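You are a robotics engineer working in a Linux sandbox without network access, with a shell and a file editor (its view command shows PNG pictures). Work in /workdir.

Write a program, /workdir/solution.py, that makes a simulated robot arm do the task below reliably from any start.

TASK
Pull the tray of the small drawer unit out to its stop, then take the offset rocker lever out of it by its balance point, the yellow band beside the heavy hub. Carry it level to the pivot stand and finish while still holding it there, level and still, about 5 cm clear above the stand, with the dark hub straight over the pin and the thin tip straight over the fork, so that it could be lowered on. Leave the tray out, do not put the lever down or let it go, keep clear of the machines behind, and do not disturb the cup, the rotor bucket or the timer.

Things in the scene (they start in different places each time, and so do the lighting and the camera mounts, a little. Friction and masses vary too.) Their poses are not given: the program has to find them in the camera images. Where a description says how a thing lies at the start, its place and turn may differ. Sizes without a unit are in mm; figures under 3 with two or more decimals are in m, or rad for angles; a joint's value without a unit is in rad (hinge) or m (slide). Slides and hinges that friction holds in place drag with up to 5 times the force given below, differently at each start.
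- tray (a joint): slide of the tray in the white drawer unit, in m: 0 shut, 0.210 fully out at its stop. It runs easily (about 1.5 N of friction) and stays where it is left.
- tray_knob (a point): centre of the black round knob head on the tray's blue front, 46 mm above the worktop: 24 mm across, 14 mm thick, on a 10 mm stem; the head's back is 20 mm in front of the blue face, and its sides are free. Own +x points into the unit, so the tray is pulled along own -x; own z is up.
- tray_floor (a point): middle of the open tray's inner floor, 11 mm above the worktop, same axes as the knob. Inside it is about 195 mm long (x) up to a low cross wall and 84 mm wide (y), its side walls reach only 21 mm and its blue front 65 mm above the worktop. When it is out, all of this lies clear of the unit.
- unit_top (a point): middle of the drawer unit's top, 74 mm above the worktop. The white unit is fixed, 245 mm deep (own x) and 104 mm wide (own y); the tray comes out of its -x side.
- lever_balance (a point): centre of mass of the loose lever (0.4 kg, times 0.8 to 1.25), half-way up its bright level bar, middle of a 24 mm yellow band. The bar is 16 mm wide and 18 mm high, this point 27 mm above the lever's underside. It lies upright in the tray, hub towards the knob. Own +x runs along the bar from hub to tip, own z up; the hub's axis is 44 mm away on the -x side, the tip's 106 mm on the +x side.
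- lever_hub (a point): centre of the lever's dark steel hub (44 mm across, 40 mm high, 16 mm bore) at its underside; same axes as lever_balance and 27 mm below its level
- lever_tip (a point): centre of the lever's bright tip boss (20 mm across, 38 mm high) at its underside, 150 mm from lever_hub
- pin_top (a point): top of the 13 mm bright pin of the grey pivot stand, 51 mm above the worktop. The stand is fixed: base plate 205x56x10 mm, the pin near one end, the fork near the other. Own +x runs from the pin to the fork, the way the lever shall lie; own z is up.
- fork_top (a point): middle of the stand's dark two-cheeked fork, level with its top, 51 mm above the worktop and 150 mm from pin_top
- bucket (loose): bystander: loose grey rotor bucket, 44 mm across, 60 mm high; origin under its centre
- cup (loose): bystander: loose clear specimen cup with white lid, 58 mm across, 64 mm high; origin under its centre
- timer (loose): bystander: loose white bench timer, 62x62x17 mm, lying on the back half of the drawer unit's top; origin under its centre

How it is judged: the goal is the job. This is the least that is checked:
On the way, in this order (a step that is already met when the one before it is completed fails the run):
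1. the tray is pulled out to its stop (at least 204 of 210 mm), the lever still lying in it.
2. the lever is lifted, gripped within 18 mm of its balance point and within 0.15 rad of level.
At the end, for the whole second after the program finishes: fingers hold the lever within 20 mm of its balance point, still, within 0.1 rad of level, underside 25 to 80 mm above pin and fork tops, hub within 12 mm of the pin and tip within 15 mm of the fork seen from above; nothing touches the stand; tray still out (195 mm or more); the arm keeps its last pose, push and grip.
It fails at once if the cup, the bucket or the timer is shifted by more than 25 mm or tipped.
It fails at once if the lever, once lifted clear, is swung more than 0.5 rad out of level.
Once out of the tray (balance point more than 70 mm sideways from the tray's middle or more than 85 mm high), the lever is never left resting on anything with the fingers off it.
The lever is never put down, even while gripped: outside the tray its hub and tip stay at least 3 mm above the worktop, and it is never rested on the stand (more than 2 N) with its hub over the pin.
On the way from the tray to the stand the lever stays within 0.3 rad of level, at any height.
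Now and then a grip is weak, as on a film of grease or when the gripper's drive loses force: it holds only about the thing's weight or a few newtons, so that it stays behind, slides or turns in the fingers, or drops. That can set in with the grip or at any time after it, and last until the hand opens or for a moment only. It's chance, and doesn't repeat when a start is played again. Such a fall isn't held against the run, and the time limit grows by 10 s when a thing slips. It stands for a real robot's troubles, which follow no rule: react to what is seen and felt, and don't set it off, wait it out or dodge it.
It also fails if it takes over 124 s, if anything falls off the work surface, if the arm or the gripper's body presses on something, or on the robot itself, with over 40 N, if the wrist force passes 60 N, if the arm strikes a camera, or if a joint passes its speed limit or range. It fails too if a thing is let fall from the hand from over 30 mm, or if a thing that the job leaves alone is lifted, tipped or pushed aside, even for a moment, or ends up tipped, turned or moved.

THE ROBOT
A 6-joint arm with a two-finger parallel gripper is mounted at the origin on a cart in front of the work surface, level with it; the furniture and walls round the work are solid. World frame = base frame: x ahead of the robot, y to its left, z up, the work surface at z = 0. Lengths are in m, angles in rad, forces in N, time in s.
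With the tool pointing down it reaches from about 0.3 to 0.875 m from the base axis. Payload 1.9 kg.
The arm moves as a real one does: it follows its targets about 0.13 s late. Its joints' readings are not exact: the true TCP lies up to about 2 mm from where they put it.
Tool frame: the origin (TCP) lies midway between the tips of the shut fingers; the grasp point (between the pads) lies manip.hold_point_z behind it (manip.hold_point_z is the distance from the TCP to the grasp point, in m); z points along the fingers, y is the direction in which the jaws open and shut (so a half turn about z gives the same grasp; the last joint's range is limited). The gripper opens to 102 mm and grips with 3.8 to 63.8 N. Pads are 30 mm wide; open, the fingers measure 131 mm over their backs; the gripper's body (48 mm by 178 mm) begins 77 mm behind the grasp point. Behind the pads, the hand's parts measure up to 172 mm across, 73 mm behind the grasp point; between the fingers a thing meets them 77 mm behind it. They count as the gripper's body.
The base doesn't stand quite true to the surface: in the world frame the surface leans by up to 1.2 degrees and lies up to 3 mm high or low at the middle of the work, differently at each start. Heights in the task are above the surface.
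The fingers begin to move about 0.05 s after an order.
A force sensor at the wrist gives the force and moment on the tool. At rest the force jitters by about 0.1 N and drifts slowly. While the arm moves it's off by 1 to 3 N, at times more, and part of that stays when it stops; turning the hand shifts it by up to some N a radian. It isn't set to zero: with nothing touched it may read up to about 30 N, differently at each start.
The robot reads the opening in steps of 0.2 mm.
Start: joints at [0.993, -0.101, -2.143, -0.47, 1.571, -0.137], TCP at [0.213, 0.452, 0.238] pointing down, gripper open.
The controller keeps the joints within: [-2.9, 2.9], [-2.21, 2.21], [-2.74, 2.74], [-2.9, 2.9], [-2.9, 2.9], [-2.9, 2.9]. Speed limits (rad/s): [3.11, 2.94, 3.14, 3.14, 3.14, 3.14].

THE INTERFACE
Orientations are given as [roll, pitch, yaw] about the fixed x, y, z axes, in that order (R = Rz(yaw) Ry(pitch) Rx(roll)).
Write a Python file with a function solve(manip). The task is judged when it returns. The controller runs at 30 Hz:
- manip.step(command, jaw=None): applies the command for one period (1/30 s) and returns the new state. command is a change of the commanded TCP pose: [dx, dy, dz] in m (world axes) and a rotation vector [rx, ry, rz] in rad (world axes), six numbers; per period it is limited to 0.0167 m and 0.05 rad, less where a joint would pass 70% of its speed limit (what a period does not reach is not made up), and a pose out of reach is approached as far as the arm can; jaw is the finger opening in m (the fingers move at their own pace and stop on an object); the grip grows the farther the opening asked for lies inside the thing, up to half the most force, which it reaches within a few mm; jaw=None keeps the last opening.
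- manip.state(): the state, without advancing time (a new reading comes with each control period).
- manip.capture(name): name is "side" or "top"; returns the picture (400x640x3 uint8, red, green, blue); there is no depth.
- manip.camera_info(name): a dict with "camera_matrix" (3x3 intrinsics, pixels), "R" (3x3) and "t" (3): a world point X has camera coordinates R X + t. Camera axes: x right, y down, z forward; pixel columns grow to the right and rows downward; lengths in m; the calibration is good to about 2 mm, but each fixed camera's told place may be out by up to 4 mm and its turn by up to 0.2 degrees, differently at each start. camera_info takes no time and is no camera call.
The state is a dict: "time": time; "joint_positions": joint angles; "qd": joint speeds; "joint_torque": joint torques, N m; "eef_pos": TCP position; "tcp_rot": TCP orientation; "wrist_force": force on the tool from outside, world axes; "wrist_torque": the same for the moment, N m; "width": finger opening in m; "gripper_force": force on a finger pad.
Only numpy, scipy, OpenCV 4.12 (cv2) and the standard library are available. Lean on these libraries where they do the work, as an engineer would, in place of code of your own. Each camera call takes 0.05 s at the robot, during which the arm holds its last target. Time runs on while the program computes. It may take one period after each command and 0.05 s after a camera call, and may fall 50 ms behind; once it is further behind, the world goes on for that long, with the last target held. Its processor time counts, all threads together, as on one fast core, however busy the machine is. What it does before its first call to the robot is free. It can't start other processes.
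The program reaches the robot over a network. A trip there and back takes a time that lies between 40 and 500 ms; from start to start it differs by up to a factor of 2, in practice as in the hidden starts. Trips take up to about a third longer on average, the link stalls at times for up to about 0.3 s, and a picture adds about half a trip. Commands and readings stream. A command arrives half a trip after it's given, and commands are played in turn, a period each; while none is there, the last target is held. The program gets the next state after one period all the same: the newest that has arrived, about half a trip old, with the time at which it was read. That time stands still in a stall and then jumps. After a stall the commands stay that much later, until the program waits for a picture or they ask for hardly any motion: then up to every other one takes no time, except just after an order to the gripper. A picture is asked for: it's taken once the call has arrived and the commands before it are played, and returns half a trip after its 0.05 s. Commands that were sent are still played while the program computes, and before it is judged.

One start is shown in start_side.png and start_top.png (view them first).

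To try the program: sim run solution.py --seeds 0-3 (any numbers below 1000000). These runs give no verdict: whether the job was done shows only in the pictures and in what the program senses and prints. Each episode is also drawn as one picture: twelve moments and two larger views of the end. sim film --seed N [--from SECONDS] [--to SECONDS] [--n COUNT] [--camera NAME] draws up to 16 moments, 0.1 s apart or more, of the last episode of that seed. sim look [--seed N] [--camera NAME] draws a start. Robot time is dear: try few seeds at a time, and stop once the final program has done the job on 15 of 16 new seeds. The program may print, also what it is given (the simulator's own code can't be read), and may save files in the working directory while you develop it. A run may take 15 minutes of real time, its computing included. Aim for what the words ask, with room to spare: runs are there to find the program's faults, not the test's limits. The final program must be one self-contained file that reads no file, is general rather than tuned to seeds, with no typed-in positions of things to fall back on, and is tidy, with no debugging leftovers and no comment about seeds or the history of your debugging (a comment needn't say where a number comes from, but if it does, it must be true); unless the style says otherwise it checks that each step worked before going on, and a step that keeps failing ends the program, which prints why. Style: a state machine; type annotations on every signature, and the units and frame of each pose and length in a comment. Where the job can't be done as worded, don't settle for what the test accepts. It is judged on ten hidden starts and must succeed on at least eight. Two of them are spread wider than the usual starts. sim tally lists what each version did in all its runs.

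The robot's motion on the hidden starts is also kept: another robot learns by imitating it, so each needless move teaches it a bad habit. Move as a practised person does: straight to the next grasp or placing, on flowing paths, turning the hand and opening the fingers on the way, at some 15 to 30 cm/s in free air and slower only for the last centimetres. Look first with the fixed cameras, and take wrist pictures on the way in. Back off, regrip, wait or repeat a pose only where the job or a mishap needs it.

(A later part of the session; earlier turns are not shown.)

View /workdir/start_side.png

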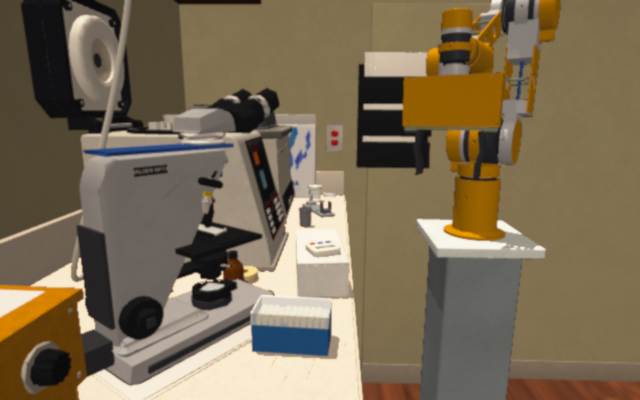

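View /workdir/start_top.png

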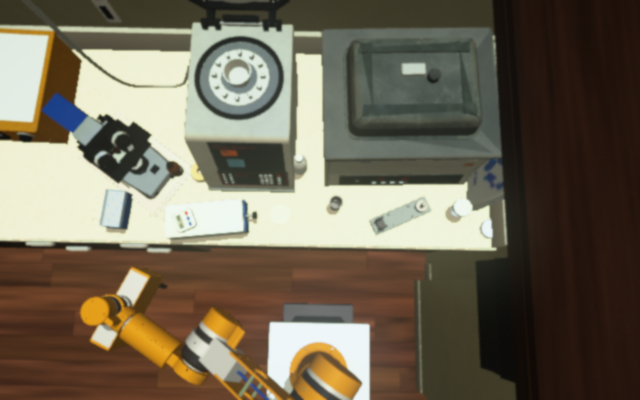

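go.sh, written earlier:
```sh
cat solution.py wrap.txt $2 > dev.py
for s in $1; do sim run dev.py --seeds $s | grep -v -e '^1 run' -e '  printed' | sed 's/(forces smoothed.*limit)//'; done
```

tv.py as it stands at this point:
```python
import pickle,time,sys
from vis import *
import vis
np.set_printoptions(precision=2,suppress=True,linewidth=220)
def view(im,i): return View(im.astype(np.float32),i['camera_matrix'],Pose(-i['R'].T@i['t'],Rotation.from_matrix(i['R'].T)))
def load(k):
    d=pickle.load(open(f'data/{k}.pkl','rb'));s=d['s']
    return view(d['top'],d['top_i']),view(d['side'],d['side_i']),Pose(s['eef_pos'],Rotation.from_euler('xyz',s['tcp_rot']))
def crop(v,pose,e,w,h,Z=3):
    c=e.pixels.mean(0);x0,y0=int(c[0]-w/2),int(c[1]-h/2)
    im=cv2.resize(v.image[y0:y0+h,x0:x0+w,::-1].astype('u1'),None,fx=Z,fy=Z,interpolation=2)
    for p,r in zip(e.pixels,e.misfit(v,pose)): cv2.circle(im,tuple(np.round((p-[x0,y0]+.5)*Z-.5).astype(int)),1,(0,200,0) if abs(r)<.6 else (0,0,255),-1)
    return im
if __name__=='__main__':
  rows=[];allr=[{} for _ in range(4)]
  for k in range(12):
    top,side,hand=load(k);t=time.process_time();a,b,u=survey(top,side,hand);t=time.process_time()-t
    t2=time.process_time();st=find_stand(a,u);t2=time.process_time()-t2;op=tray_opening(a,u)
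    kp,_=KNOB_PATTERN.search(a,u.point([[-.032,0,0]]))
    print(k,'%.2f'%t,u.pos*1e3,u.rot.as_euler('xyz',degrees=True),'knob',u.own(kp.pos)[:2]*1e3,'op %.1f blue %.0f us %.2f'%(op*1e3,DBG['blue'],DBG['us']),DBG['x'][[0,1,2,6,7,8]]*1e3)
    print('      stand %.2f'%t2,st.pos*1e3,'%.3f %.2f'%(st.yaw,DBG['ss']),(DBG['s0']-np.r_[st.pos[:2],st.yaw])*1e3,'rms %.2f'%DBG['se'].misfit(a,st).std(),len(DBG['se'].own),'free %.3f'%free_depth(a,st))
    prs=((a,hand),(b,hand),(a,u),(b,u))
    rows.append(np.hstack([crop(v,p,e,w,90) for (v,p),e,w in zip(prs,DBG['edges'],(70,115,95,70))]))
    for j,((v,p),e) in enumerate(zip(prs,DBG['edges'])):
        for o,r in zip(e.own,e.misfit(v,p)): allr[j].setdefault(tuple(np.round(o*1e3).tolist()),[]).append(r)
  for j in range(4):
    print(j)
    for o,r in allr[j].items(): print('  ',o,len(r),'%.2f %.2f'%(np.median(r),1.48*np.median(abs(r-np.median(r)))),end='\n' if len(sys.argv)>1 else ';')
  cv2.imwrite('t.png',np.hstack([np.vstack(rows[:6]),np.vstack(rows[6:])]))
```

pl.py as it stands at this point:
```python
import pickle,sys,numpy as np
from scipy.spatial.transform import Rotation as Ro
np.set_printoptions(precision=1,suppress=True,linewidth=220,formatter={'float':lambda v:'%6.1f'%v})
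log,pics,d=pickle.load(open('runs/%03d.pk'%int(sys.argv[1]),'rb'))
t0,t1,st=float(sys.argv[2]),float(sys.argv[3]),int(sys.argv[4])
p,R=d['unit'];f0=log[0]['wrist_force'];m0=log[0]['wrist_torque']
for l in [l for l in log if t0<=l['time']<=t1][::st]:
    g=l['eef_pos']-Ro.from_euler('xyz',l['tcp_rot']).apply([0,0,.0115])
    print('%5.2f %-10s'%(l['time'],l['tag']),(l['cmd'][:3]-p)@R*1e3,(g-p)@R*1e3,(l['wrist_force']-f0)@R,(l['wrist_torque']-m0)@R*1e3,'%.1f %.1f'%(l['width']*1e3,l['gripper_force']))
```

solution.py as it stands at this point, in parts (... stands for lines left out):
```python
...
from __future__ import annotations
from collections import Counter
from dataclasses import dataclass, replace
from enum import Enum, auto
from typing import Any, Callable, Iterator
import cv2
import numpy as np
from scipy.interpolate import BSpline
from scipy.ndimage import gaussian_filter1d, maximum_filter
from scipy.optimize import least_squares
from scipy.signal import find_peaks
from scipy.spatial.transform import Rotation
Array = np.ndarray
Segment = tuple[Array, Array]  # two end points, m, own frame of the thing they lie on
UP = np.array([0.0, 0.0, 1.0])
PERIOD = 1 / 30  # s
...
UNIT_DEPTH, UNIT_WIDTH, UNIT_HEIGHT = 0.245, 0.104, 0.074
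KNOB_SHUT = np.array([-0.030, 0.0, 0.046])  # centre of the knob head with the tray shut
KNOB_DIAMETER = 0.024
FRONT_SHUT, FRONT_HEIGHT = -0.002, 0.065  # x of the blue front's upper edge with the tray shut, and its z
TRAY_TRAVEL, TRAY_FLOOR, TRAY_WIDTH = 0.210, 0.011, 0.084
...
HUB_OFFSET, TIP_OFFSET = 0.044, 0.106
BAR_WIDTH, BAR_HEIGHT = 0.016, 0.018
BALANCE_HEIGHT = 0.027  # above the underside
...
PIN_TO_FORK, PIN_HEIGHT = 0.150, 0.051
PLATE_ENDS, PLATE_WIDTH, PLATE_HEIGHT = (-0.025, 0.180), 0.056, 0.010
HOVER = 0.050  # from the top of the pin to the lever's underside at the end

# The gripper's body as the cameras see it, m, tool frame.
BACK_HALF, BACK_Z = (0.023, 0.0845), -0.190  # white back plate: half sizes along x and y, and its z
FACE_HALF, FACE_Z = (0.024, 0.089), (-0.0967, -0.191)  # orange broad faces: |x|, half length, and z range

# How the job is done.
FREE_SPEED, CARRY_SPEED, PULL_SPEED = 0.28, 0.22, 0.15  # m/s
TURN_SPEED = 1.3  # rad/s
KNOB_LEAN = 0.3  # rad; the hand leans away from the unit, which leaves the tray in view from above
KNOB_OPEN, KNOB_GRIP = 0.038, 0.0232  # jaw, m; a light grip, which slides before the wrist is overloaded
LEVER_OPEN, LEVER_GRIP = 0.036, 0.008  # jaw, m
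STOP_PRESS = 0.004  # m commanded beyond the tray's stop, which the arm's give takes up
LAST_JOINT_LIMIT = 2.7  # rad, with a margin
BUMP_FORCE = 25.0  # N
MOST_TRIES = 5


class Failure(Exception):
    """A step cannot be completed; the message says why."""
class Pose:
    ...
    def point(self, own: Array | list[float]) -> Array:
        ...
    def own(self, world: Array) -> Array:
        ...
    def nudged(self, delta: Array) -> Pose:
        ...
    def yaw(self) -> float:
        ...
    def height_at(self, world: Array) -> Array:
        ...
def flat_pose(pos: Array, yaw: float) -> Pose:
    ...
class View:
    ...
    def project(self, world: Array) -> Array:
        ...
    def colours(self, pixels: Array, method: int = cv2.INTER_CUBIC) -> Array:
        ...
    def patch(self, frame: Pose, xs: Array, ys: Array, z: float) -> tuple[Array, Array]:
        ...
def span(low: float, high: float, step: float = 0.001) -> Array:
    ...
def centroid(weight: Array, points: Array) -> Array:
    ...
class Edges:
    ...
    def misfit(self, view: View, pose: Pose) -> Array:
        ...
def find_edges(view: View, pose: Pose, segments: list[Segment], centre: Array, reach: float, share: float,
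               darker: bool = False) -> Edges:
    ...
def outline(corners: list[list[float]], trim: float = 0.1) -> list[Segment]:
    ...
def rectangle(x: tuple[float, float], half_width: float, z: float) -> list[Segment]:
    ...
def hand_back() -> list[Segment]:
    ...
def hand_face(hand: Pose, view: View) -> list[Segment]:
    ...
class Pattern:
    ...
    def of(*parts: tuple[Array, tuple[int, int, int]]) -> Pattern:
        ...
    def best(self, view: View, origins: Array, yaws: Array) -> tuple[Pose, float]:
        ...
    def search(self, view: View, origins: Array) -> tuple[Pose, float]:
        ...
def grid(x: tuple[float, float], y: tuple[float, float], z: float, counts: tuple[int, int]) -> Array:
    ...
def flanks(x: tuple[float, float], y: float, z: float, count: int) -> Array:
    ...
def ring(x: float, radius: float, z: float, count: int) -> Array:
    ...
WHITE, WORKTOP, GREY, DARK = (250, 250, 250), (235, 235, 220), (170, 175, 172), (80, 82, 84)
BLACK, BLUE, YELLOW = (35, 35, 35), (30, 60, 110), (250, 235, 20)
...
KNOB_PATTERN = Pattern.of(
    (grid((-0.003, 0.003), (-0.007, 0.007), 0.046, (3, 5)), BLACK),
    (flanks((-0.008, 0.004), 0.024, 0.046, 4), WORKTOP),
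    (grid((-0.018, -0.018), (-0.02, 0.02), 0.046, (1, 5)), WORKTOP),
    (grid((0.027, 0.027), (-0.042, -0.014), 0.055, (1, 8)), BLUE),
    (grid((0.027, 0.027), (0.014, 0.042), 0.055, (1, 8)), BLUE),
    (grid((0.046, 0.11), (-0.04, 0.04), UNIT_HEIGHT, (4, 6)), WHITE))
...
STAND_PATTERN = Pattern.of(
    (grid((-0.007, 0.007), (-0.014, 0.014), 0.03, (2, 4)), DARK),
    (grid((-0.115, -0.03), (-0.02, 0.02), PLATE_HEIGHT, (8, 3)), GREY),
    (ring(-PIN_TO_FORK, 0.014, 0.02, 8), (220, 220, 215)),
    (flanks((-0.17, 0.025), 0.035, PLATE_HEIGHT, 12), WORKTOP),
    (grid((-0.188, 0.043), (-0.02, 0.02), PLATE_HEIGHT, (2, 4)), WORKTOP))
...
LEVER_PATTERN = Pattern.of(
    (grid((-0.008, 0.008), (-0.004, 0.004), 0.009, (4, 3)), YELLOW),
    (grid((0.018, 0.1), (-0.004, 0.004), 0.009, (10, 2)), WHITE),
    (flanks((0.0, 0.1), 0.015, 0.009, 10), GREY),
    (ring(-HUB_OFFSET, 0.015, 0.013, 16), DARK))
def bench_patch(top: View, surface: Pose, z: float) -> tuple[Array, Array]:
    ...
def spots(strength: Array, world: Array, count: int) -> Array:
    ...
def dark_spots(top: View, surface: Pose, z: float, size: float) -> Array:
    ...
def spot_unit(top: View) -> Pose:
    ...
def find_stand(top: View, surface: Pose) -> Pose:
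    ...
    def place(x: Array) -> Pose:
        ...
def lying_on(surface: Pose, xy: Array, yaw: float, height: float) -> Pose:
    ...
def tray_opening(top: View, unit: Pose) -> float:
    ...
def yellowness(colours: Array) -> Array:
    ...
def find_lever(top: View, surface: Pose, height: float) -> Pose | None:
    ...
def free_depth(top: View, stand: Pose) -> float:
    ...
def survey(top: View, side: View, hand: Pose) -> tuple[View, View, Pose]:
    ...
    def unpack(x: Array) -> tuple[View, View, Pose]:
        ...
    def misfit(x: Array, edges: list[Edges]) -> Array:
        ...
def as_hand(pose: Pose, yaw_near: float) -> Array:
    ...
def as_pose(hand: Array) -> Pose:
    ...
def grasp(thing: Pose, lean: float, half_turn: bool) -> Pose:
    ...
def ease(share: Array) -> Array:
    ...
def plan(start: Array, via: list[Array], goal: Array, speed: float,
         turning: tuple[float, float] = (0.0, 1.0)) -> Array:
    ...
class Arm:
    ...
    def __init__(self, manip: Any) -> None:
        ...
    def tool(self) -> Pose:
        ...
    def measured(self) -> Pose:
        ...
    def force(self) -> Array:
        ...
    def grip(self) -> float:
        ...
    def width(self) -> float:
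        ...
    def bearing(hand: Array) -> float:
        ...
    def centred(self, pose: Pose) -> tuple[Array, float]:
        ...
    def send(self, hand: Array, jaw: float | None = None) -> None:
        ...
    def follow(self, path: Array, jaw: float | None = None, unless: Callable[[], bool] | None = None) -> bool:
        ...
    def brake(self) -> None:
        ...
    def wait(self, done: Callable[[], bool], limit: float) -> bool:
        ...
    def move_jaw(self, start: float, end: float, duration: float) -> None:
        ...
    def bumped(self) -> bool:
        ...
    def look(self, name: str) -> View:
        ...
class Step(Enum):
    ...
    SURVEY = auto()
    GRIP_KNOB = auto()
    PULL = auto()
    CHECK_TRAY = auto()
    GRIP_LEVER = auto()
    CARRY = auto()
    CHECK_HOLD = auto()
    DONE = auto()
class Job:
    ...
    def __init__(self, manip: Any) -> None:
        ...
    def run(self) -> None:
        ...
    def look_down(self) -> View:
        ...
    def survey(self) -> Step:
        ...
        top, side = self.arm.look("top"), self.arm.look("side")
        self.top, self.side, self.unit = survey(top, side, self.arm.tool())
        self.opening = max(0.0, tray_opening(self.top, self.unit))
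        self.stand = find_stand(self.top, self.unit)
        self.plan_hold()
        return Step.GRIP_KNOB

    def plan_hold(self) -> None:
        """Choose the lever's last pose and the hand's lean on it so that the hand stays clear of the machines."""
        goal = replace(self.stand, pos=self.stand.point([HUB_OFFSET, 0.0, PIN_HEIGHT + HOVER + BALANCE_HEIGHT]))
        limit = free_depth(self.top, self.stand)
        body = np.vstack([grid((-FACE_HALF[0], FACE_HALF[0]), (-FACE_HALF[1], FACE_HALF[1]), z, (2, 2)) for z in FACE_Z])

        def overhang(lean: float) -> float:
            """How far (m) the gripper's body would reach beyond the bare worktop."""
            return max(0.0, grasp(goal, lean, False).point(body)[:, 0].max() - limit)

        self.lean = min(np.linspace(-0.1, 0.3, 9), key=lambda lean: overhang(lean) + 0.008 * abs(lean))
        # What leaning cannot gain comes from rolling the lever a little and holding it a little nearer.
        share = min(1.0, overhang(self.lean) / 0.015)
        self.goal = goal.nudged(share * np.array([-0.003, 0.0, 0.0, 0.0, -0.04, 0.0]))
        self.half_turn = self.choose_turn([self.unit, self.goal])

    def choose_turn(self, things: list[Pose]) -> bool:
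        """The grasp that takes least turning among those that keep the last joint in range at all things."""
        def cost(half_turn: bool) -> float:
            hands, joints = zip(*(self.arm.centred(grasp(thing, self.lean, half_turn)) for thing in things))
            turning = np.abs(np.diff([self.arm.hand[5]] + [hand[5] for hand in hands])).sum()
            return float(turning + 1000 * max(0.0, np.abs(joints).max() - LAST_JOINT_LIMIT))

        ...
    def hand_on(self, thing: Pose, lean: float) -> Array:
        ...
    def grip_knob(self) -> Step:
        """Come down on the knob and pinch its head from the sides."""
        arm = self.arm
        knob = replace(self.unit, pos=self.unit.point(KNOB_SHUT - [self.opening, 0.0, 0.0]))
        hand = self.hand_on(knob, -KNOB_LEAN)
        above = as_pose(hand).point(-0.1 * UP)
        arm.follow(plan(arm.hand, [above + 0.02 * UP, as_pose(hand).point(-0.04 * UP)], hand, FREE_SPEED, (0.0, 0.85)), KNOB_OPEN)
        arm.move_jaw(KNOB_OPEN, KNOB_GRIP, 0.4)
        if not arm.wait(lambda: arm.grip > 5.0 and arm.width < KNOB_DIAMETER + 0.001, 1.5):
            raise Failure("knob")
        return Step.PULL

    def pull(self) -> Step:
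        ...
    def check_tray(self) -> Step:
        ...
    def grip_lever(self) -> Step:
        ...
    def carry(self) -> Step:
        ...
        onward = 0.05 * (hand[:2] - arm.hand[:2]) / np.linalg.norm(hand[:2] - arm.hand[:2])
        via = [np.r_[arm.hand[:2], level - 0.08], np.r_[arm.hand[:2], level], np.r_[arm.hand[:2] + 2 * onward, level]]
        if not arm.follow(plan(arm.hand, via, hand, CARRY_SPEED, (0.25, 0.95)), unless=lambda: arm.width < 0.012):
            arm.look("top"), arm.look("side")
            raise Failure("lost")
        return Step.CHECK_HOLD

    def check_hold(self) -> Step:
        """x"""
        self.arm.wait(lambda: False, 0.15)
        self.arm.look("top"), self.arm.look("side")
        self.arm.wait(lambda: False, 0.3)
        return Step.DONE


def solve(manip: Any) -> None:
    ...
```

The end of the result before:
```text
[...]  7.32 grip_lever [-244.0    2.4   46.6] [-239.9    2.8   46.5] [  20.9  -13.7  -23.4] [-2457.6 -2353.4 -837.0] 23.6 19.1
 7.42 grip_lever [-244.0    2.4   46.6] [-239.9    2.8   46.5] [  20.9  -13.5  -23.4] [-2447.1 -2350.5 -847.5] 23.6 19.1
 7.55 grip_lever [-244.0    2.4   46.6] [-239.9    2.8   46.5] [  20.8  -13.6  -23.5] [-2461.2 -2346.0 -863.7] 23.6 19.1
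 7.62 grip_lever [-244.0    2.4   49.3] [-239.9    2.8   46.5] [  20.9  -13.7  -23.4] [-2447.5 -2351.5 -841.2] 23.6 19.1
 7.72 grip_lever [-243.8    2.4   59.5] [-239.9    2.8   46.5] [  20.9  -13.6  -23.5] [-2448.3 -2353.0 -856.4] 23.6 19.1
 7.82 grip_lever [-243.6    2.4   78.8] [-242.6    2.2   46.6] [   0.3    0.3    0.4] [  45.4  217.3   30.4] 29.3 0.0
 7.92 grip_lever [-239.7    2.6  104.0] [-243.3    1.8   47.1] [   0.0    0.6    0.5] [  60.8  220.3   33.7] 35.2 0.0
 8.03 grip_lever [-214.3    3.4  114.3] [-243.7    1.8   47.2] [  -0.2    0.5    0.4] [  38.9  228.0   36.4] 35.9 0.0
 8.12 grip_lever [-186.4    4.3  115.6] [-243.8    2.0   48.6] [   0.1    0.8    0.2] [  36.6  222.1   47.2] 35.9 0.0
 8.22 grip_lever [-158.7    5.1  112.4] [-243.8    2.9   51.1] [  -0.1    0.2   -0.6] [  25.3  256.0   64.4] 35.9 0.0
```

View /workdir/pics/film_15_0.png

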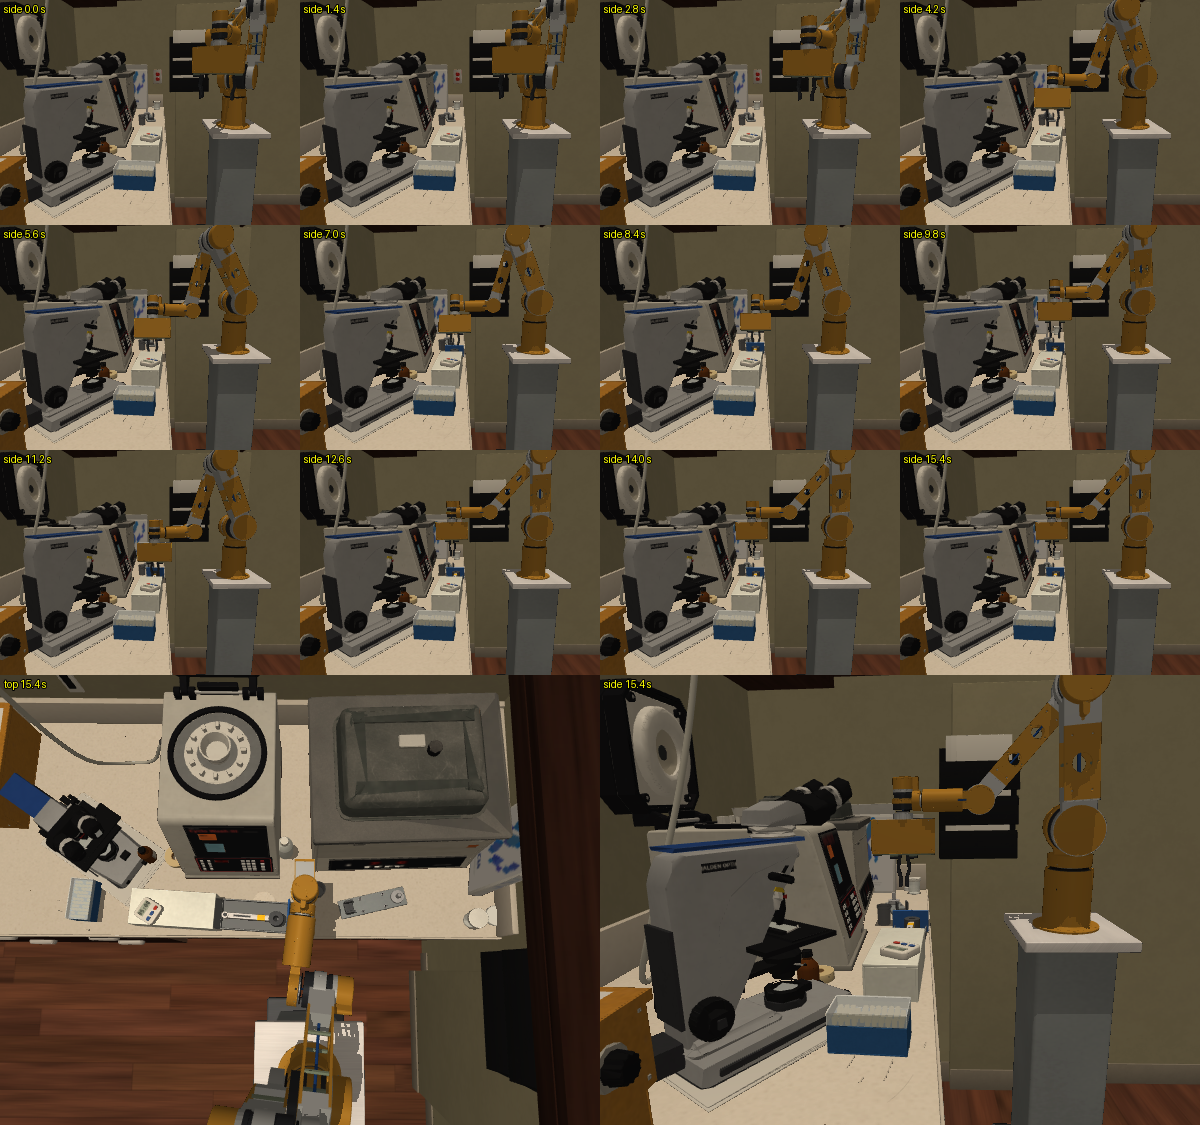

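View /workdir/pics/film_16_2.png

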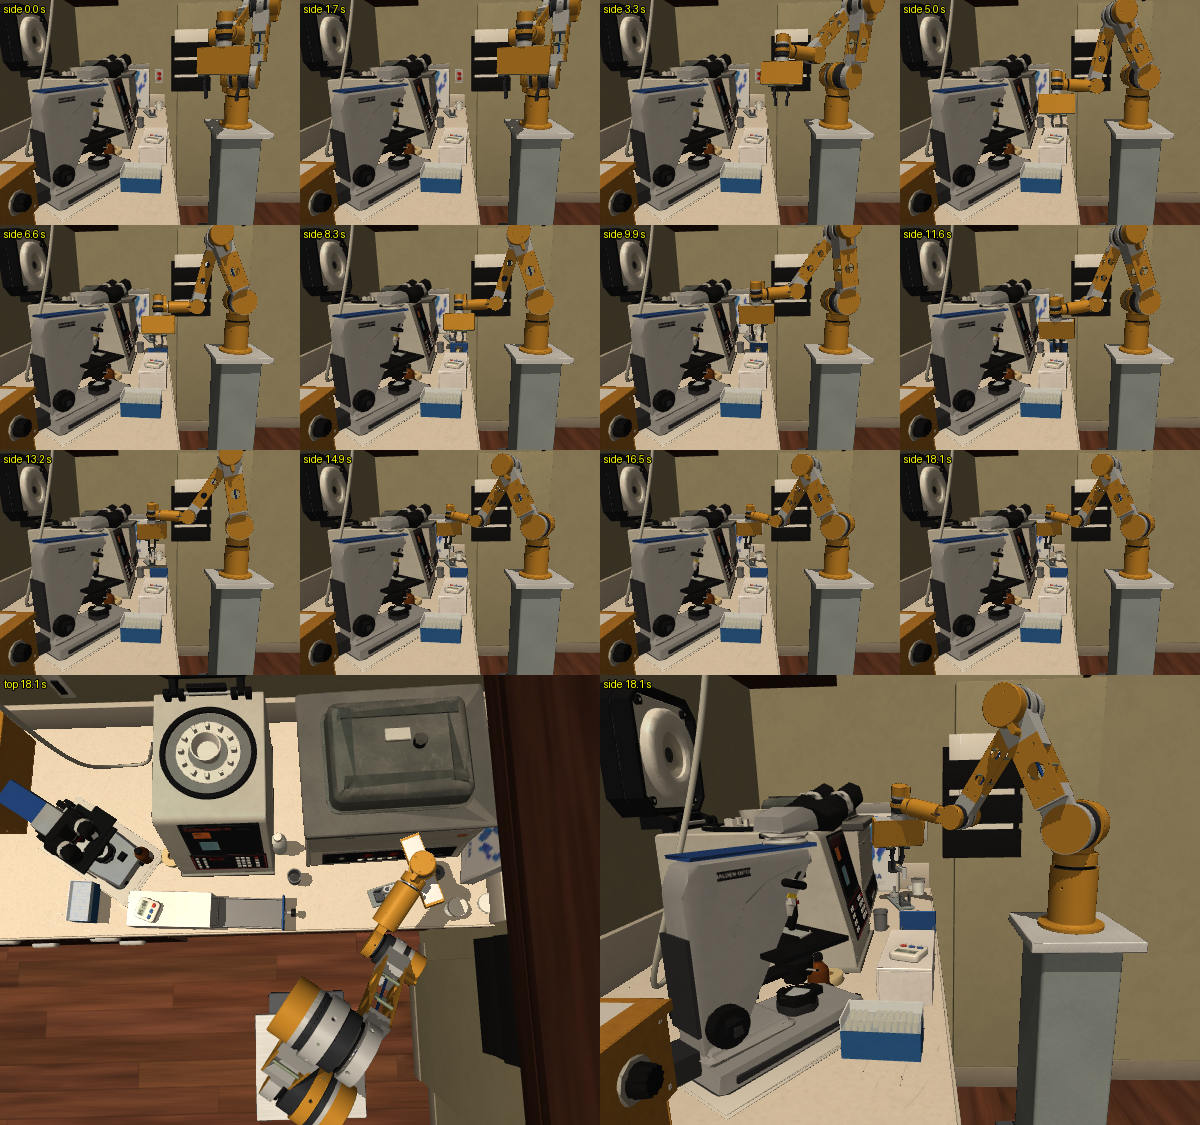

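```bash
cd /workdir; cat > tv.py <<'E'
import pickle,time,sys
from solution import *
np.set_printoptions(precision=2,suppress=True,linewidth=220)
def view(im,i): return View(im.astype(np.float32),i['camera_matrix'],Pose(-i['R'].T@i['t'],Rotation.from_matrix(i['R'].T)))
def load(k):
    d=pickle.load(open(f'data/{k}.pkl','rb'));s=d['s']
    return view(d['top'],d['top_i']),view(d['side'],d['side_i']),Pose(s['eef_pos'],Rotation.from_euler('xyz',s['tcp_rot']))
def P(t): return Pose(t[0],Rotation.from_matrix(t[1]))
def run(k):
    log,pics,d=pickle.load(open('runs/%03d.pk'%k,'rb'))
    return log,[(n,tag,replace(view(im,i),camera=P(d[n])),s,h) for n,tag,im,i,s,h in pics],{k:P(v) if isinstance(v,tuple) else v for k,v in d.items()}
def crop(v,c,w,h,Z,pts=()):
    c=v.project(c);x0,y0=int(c[0]-w/2),int(c[1]-h/2)
    im=cv2.resize(v.image[y0:y0+h,x0:x0+w,::-1].astype('u1'),None,fx=Z,fy=Z,interpolation=2)
    for p in pts: cv2.circle(im,tuple(np.round((v.project(p)-[x0,y0]+.5)*Z-.5).astype(int)),2,(0,0,255),-1)
    return im
E
cat > fin.py <<'E'
from tv import *
ims=[]
for k in map(int,sys.argv[1:]):
    log,pics,d=run(k);g=d['goal']
    for n,tag,v,s,h in pics:
        if tag=='check_hold': ims.append(crop(v,g.pos-[0,0,.03],64,64,6,[g.point([-.044,0,-.027]),g.point([.106,0,-.027]),g.point([.106,0,.011]),d['stand'].point([0,0,.051]),d['stand'].point([.15,0,.051])]))
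while len(ims)%4: ims.append(ims[0]*0)
cv2.imwrite('t.png',np.vstack([np.hstack(ims[i:i+4]) for i in range(0,len(ims),4)]))
E
python3 - <<'E'
s=open('solution.py').read()
s=s.replace("KNOB_OPEN, KNOB_GRIP = 0.038, 0.0232  # jaw, m; a light grip, which slides before the wrist is overloaded","KNOB_OPEN, KNOB_FEEL = 0.038, 0.0265  # jaw, m: to come down over the knob, and to feel for it\nKNOB_GRIP = 0.0235  # jaw, m; a light grip, which slides before the wrist is overloaded")
s=s.replace("0.28, 0.22, 0.15","0.28, 0.22, 0.14")
s=s.replace('''        arm.move_jaw(KNOB_OPEN, KNOB_GRIP, 0.4)
''','''        arm.force_zero = np.array(arm.state["wrist_force"])
        # The arm is stiff and the tray cannot yield sideways, so feel for the knob before gripping it.
        arm.move_jaw(KNOB_OPEN, KNOB_FEEL, 0.3)
        arm.wait(lambda: arm.width < KNOB_FEEL + 0.0003, 1.3)
        across = self.unit.rot.apply([0.0, 1.0, 0.0])
        push = arm.force @ across
        if abs(push) > 4.0:
            shift = (arm.measured().pos - hand[:3]) @ across + np.sign(push) * (arm.width - KNOB_DIAMETER) / 2
            arm.follow(np.linspace(hand, hand + np.r_[shift * across, 0.0, 0.0, 0.0], 5))
        arm.move_jaw(KNOB_FEEL, KNOB_GRIP, 0.15)
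''')
s=s.replace("arm.grip > 5.0 and arm.width < KNOB_DIAMETER + 0.001","arm.grip > 5.0 and arm.width < KNOB_DIAMETER")
a=s.index("    def plan_hold");b=s.index("        self.half_turn = self.choose")
s=s[:a]+'''    def plan_hold(self) -> None:
        """Choose the lever's last pose and the hand's lean on it so that the hand stays clear of the machines.

        A machine's lid juts out about as far as its foot, level with the back of the gripper's body.
        """
        goal = replace(self.stand, pos=self.stand.point([HUB_OFFSET, 0.0, PIN_HEIGHT + HOVER + BALANCE_HEIGHT]))
        limit = free_depth(self.top, self.stand) - MACHINE_GAP
        corners = grid((-FACE_HALF[0], FACE_HALF[0]), (-FACE_HALF[1], FACE_HALF[1]), -0.16, (2, 2))

        def overhang(lean: float) -> float:
            """How far (m) the gripper's body would reach beyond the limit."""
            return max(0.0, grasp(goal, lean, False).point(corners)[:, 0].max() - limit)

        self.lean = min(np.linspace(-0.1, 0.3, 9), key=lambda lean: overhang(lean) + 0.008 * abs(lean))
        # What leaning cannot gain comes from rolling the lever a little and holding it a little nearer.
        share = min(1.0, overhang(self.lean) / 0.015)
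        self.goal = goal.nudged(share * np.array([-0.006, 0.0, 0.0, 0.0, -0.055, 0.0]))
'''+s[b:]
s=s.replace("LAST_JOINT_LIMIT =","MACHINE_GAP = 0.012  # m wanted between the gripper's body and the foot line of the machines\nLAST_JOINT_LIMIT =")
open('solution.py','w').write(s)
E
sh go.sh "7 3 1 5"; python3 fin.py 1 3 4 5 6
```

View /workdir/t.png

```text
seed 7: ran (17.75 s, 0.12 s of it while the program computed)
  peaks : {'wrist_N': 21.63, 'joint_speed': 0.38}
    runs/003.pk
      1.2 survey     peak  0 F [-0.   0.1 -0.1] w 101.9 g 0 open 1.4 lean 0.25 turn 0 stand [ 533.1 -332.7   -3.5] yaw 1.90 goalshift [ 44.  -0. 128.]
      5.3 grip_knob  peak 19 F [-13.2  -3.6  10.6] w 23.8 g 8 in unit [-30.4   1.4  46.8]
      7.5 pull       peak 18 F [  1.3   7.2 -12.3] w 23.8 g 11 in unit [-207.3    2.5   46.2]
      8.4 check_tray peak 15 F [  5.   18.1 -13.5] w 23.8 g 11 open 208.7 hand [-240.4    2.7   46.5] lever [-137.1    5.7   38. ] 0.01
     10.9 grip_lever peak 23 F [-0.9  0.4  2.5] w 15.9 g 28 
     14.1 carry      peak  9 F [-0.9  2.  -6.5] w 15.9 g 32 
     16.0 check_hold peak  7 F [-1.   1.7 -6.2] w 15.9 g 32 in stand [ 44.1  -0.1 128.2] q6 -2.49
seed 7 drawn, picture: /workdir/pics/film_18_7.png
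seed 3: ran (17.9 s, 0.13 s of it while the program computed)
  peaks : {'wrist_N': 25.27, 'joint_speed': 0.36}
    runs/004.pk
      1.3 survey     peak  0 F [ 0.   0.1 -0.1] w 101.9 g 0 open 3.8 lean 0.00 turn 0 stand [ 519.9 -350.4    0. ] yaw 1.60 goalshift [ 44.1   3.7 128. ]
      5.4 grip_knob  peak 18 F [-14.5  -0.7   8.8] w 23.8 g 8 in unit [-33.2   0.5  46. ]
      7.5 pull       peak 28 F [ 11.1   5.8 -24.6] w 23.8 g 11 in unit [-192.2    1.1   45. ]
      8.6 check_tray peak 23 F [ 4.2 20.  -7.9] w 23.8 g 11 open 208.5 hand [-240.6    1.2   45.7] lever [-132.6   -1.1   38. ] 0.00
     11.0 grip_lever peak 22 F [-2.6  1.2  0.6] w 15.9 g 32 
     14.1 carry      peak  8 F [-3.1  2.3 -5.3] w 15.9 g 32 
     16.0 check_hold peak  7 F [-1.5  1.8 -5.9] w 15.9 g 32 in stand [ 44.2   3.6 128.2] q6 -2.26
seed 3 drawn, picture: /workdir/pics/film_19_3.png
seed 1: ran (16.03 s, 0.13 s of it while the program computed)
  peaks : {'wrist_N': 22.47, 'joint_speed': 0.37}
    runs/005.pk
      1.6 survey     peak  0 F [-0.1 -0.   0.1] w 101.9 g 0 open 3.2 lean 0.00 turn 0 stand [ 449.7 -327.1    2.8] yaw 1.03 goalshift [ 44.   0. 128.]
      5.7 grip_knob  peak 17 F [-12.5  -4.4  10.3] w 23.8 g 7 in unit [-32.4   0.3  46.4]
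      7.7 pull       peak 16 F [  1.3   3.9 -15.7] w 23.8 g 11 in unit [-164.6    1.1   46. ]
      8.9 check_tray peak 19 F [ -3.8  11.7 -16.1] w 23.8 g 11 open 208.7 hand [-241.4    1.4   46.5] lever [-136.7    0.4   38. ] -0.12
     11.4 grip_lever peak 20 F [0.2 0.3 6.2] w 15.9 g 32 
    Stopped: lost
seed 1 drawn, picture: /workdir/pics/film_20_1.png
seed 5: ran (18.2 s, 0.12 s of it while the program computed)
  peaks : {'wrist_N': 22.9, 'joint_speed': 0.36}
    runs/006.pk
      1.4 survey     peak  0 F [ 0.  -0.1  0. ] w 101.9 g 0 open 1.6 lean 0.00 turn 0 stand [ 435.1 -371.5   -3.7] yaw 1.49 goalshift [ 44.  -0. 128.]
      5.4 grip_knob  peak 10 F [ 3.2  2.9 -5.7] w 23.8 g 6 in unit [-31.6  -0.6  46.3]
      7.5 pull       peak 22 F [  9.8   7.2 -18.7] w 23.8 g 11 in unit [-196.4   -0.9   45.5]
      8.4 check_tray peak 24 F [  6.5  18.4 -12.2] w 23.8 g 11 open 207.8 hand [-240.1   -1.    45.7] lever [-137.4   -2.8   38. ] -0.05
     11.0 grip_lever peak 23 F [-3.8  2.7  4.4] w 15.9 g 32 
     14.3 carry      peak 10 F [-1.5  2.8 -5.9] w 15.9 g 32 
     16.4 check_hold peak  7 F [-2.2  3.  -6. ] w 15.9 g 32 in stand [ 44.1  -0.1 128.1] q6 -2.26
seed 5 drawn, picture: /workdir/pics/film_21_5.png
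```

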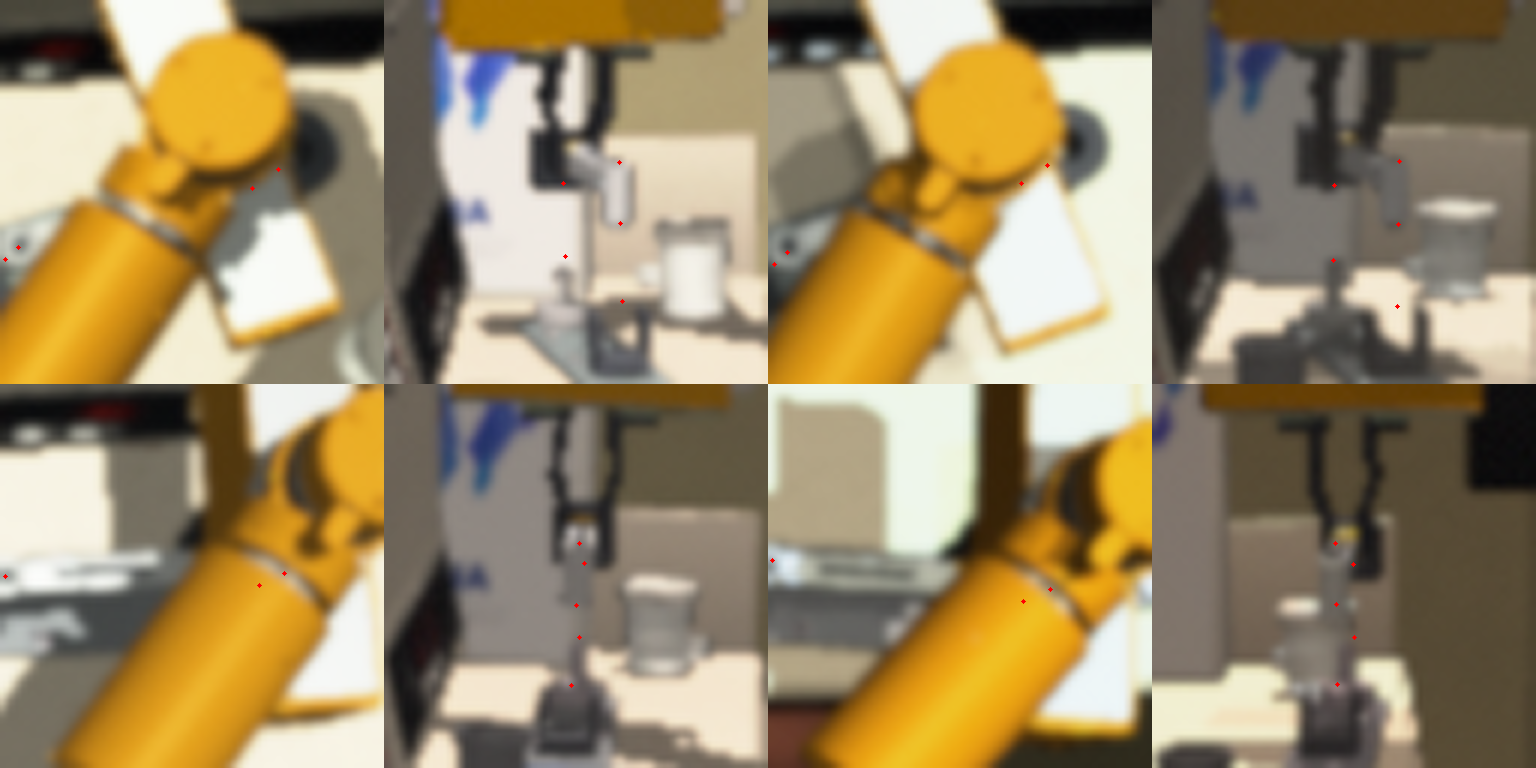

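```bash
cd /workdir; python3 pl.py 5 11.2 15 2; python3 pl.py 6 10.9 17 4; cat > lost.py <<'E'
from tv import *
log,pics,d=run(int(sys.argv[1]))
ims=[]
for n,tag,v,s,h in pics[3:]:
    ims.append(cv2.resize(v.image[130:290,170:490,::-1].astype('u1'),None,fx=2.5,fy=2.5,interpolation=2))
if len(ims)%2: ims.append(ims[0]*0)
cv2.imwrite('t.png',np.vstack([np.hstack(ims[i:i+2]) for i in range(0,len(ims),2)]))
E
python3 lost.py 5
```

View /workdir/t.png

```text
11.21 grip_lever [-136.7    0.4   38.0] [-136.5    0.5   39.7] [   0.7   -0.8    0.1] [ -25.9   23.3   60.8] 34.4 0.0
11.27 grip_lever [-136.7    0.4   38.0] [-136.4    0.0   39.7] [   0.7   -0.9   -0.0] [ -29.5   38.6   55.9] 30.1 0.0
11.30 grip_lever [-136.7    0.4   38.0] [-136.3   -0.2   39.9] [   0.8   -0.7    0.1] [ -32.5   31.6   53.9] 27.0 0.0
11.37 grip_lever [-136.7    0.4   38.0] [-136.3   -0.5   40.1] [   0.8   -1.1    0.3] [ -40.4   24.9   61.9] 21.0 0.0
11.43 grip_lever [-136.7    0.4   38.0] [-136.4   -0.7   40.1] [   1.0   -0.3    5.0] [ 157.2 -215.5 -729.6] 15.9 31.8
11.53 carry      [-136.7    0.4   38.0] [-136.4   -0.9   40.1] [  -1.0    1.4    7.9] [ 711.9  396.6   57.9] 15.9 31.9
11.60 carry      [-136.7    0.4   38.9] [-136.3   -0.9   40.0] [   1.2   -1.6    1.8] [ -85.1  -53.7   50.9] 15.9 22.3
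11.67 carry      [-136.7    0.4   42.1] [-136.3   -0.9   39.8] [   0.4   -2.3    1.6] [-274.7   53.0   38.7] 15.9 16.2
11.72 carry      [-136.8    0.4   48.2] [-136.4   -0.7   39.6] [   0.5   -2.3    1.7] [-272.8   26.3   47.0] 15.9 15.9
11.76 carry      [-136.8    0.4   57.5] [-136.4   -0.7   39.5] [   0.6   -2.5    1.6] [-249.1   35.2   41.1] 15.9 15.9
11.82 carry      [-136.9    0.5   69.7] [-136.4   -0.6   39.3] [   0.7   -2.3    1.5] [-265.3   40.9   71.6] 15.9 15.9
11.89 carry      [-137.0    0.5   83.8] [-136.4   -0.5   39.1] [   0.5   -2.4    1.6] [-257.3   68.6   56.5] 15.9 15.9
11.96 carry      [-137.1    0.6   98.5] [-136.4   -0.5   39.1] [   0.4   -2.4    1.6] [-265.3   75.2   45.9] 15.9 15.9
12.02 carry      [-138.1    0.7  113.1] [-136.4   -0.5   39.1] [   0.3   -2.5    1.6] [-263.5   74.0   39.4] 15.9 15.9
12.08 carry      [-143.7    1.1  126.5] [-136.4   -0.5   39.0] [   0.2   -2.4    1.5] [-258.9   84.0   47.7] 15.9 15.9
12.15 carry      [-154.6    1.9  136.1] [-136.4   -0.5   39.0] [   0.5   -2.5    1.6] [-280.0   40.1   54.3] 15.9 15.9
12.22 carry      [-168.3    2.8  141.0] [-136.4   -0.0   38.7] [   1.1   -2.3    1.7] [-260.7  -11.6   63.4] 15.9 15.9
12.29 carry      [-182.9    3.8  142.6] [-136.6    0.9   39.1] [   0.8   -1.7   -1.8] [-139.9   11.0   69.1] 15.9 15.9
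12.36 carry      [-197.5    4.7  142.5] [-136.8    1.7   42.2] [   0.6   -1.6   -2.6] [-110.0   47.7   33.8] 15.9 15.9
12.46 carry      [-212.1    5.7  142.2] [-136.8    1.8   53.6] [   1.4   -0.7   -1.6] [  27.1   10.4   37.4] 15.7 15.9
12.53 carry      [-226.8    6.7  141.8] [-136.9    1.8   65.0] [   1.2   -0.4    0.3] [ -25.7   20.4   53.5] 10.6 0.0
12.59 carry      [-239.6    7.5  141.5] [-137.0    1.7   78.5] [   1.8   -1.6   -0.3] [ -27.8   35.3   54.3] 8.7 0.0
12.68 carry      [-245.0    7.9  141.3] [-137.0    1.2   97.4] [   1.6   -0.8    1.6] [ -42.3  -12.6   47.6] 8.1 0.0
10.91 grip_lever [-137.4   -2.8   38.0] [-137.2   -3.4   39.5] [  -0.5    0.6    0.4] [  64.9   14.0  -41.7] 19.5 0.0
11.07 carry      [-137.4   -2.8   38.0] [-137.1   -3.8   39.5] [  -1.2    2.7    7.5] [ 610.2  195.3  -50.7] 15.9 31.9
11.22 carry      [-137.4   -2.8   42.1] [-137.1   -3.9   39.5] [  -1.4    2.8    7.5] [ 647.6  201.6  -39.7] 15.9 31.9
11.35 carry      [-137.2   -2.8   57.5] [-137.1   -3.9   39.5] [  -1.4    2.8    7.6] [ 650.5  196.3  -20.3] 15.9 31.9
11.49 carry      [-137.0   -2.7   83.8] [-137.1   -3.9   39.5] [  -1.3    2.9    7.5] [ 651.4  203.5  -29.6] 15.9 31.9
11.60 carry      [-140.0   -2.5  112.7] [-137.1   -3.9   39.5] [  -1.3    2.9    7.6] [ 647.7  202.1  -36.7] 15.9 31.9
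11.73 carry      [-161.5   -2.0  131.4] [-137.3   -3.2   39.6] [  -0.4    0.3   -4.6] [ -11.0  -39.0  -28.7] 15.9 31.9
11.88 carry      [-190.4   -1.2  135.2] [-137.7   -1.3   47.6] [  -1.5    0.3   -5.3] [  18.0   10.2  -21.4] 15.9 31.9
12.02 carry      [-219.7   -0.5  135.0] [-137.5   -1.1   70.8] [  -0.9    0.6   -5.1] [  22.8   -2.0  -35.9] 15.9 31.9
12.15 carry      [-249.1    0.2  134.7] [-138.2   -1.9  100.4] [   0.8    0.2   -3.2] [  28.1 -142.2  -29.5] 15.9 31.9
12.25 carry      [-278.4    0.9  134.3] [-146.1   -2.8  121.2] [   1.5   -0.4   -3.2] [  48.9 -175.3  -31.6] 15.9 31.9
12.38 carry      [-307.7    1.6  133.9] [-168.3   -3.6  135.7] [  -0.2   -0.9   -2.7] [  12.1  -66.7  -33.9] 15.9 31.9
12.48 carry      [-337.0    2.3  133.5] [-192.4   -2.4  137.2] [   0.1   -0.1   -4.8] [  49.5   -8.6  -64.6] 15.9 31.9
12.57 carry      [-366.3    3.0  133.0] [-211.5   -1.4  136.4] [  -1.2    0.6   -3.7] [  55.1   87.3  -49.0] 15.9 31.9
12.68 carry      [-395.7    3.7  132.5] [-229.1   -0.3  135.3] [  -0.1    0.0   -4.9] [  26.9  -56.2  -30.8] 15.9 31.9
12.94 carry      [-425.0    4.4  132.1] [-286.2    1.2  134.5] [  -1.0    0.3   -4.9] [  17.7    0.7  -18.5] 15.9 31.9
13.07 carry      [-454.3    5.2  131.6] [-310.1    1.8  134.2] [   0.2    0.3   -4.6] [   2.2  -89.2  -38.1] 15.9 31.9
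13.17 carry      [-483.6    5.9  131.1] [-327.0    2.3  133.8] [   1.3    1.0   -6.2] [  29.8  -73.4  -31.1] 15.9 31.9
13.27 carry      [-512.9    6.6  130.5] [-348.3    2.7  133.6] [   0.4    1.4   -6.1] [  55.5  -22.6  -42.1] 15.9 31.9
13.45 carry      [-542.3    7.3  130.0] [-388.6    4.4  132.8] [   0.5   -0.2   -4.3] [  45.5  -26.2  -33.7] 15.9 31.9
13.62 carry      [-571.6    8.0  129.5] [-427.0    5.3  132.1] [   0.3    0.6   -5.5] [  17.9    0.4  -31.2] 15.9 31.9
13.75 carry      [-600.1    8.7  129.0] [-454.4    5.9  131.7] [  -1.0   -0.6   -4.2] [  23.0   -4.5  -29.8] 15.9 31.9
13.82 carry      [-624.3    9.3  128.5] [-470.9    6.3  131.4] [  -0.5    0.3   -4.9] [  29.8  -25.3  -54.0] 15.9 31.9
14.02 carry      [-641.4    9.7  128.2] [-513.2    6.8  131.2] [   0.0   -0.0   -4.5] [   6.0   -3.9  -29.6] 15.9 31.9
14.14 carry      [-651.0    9.9  128.1] [-540.7    7.5  130.7] [   0.1    1.9   -4.3] [  32.0   -3.7  -14.5] 15.9 31.9
14.27 carry      [-654.2   10.0  128.0] [-568.1    8.1  130.2] [  -0.1    0.2   -5.4] [  24.8  -32.8  -38.4] 15.9 31.9
14.40 check_hold [-654.4   10.0  128.0] [-596.6    8.9  129.6] [  -1.1   -0.4   -4.0] [  51.0   46.6  -42.0] 15.9 31.9
16.19 check_hold [-654.4   10.0  128.0] [-654.3    9.9  128.1] [  -0.3    0.7   -4.6] [  50.2  -24.5  -68.6] 15.9 31.9
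16.31 check_hold [-654.4   10.0  128.0] [-654.3    9.9  128.1] [  -0.3    0.6   -4.6] [  53.1  -22.1  -41.4] 15.9 31.9
```

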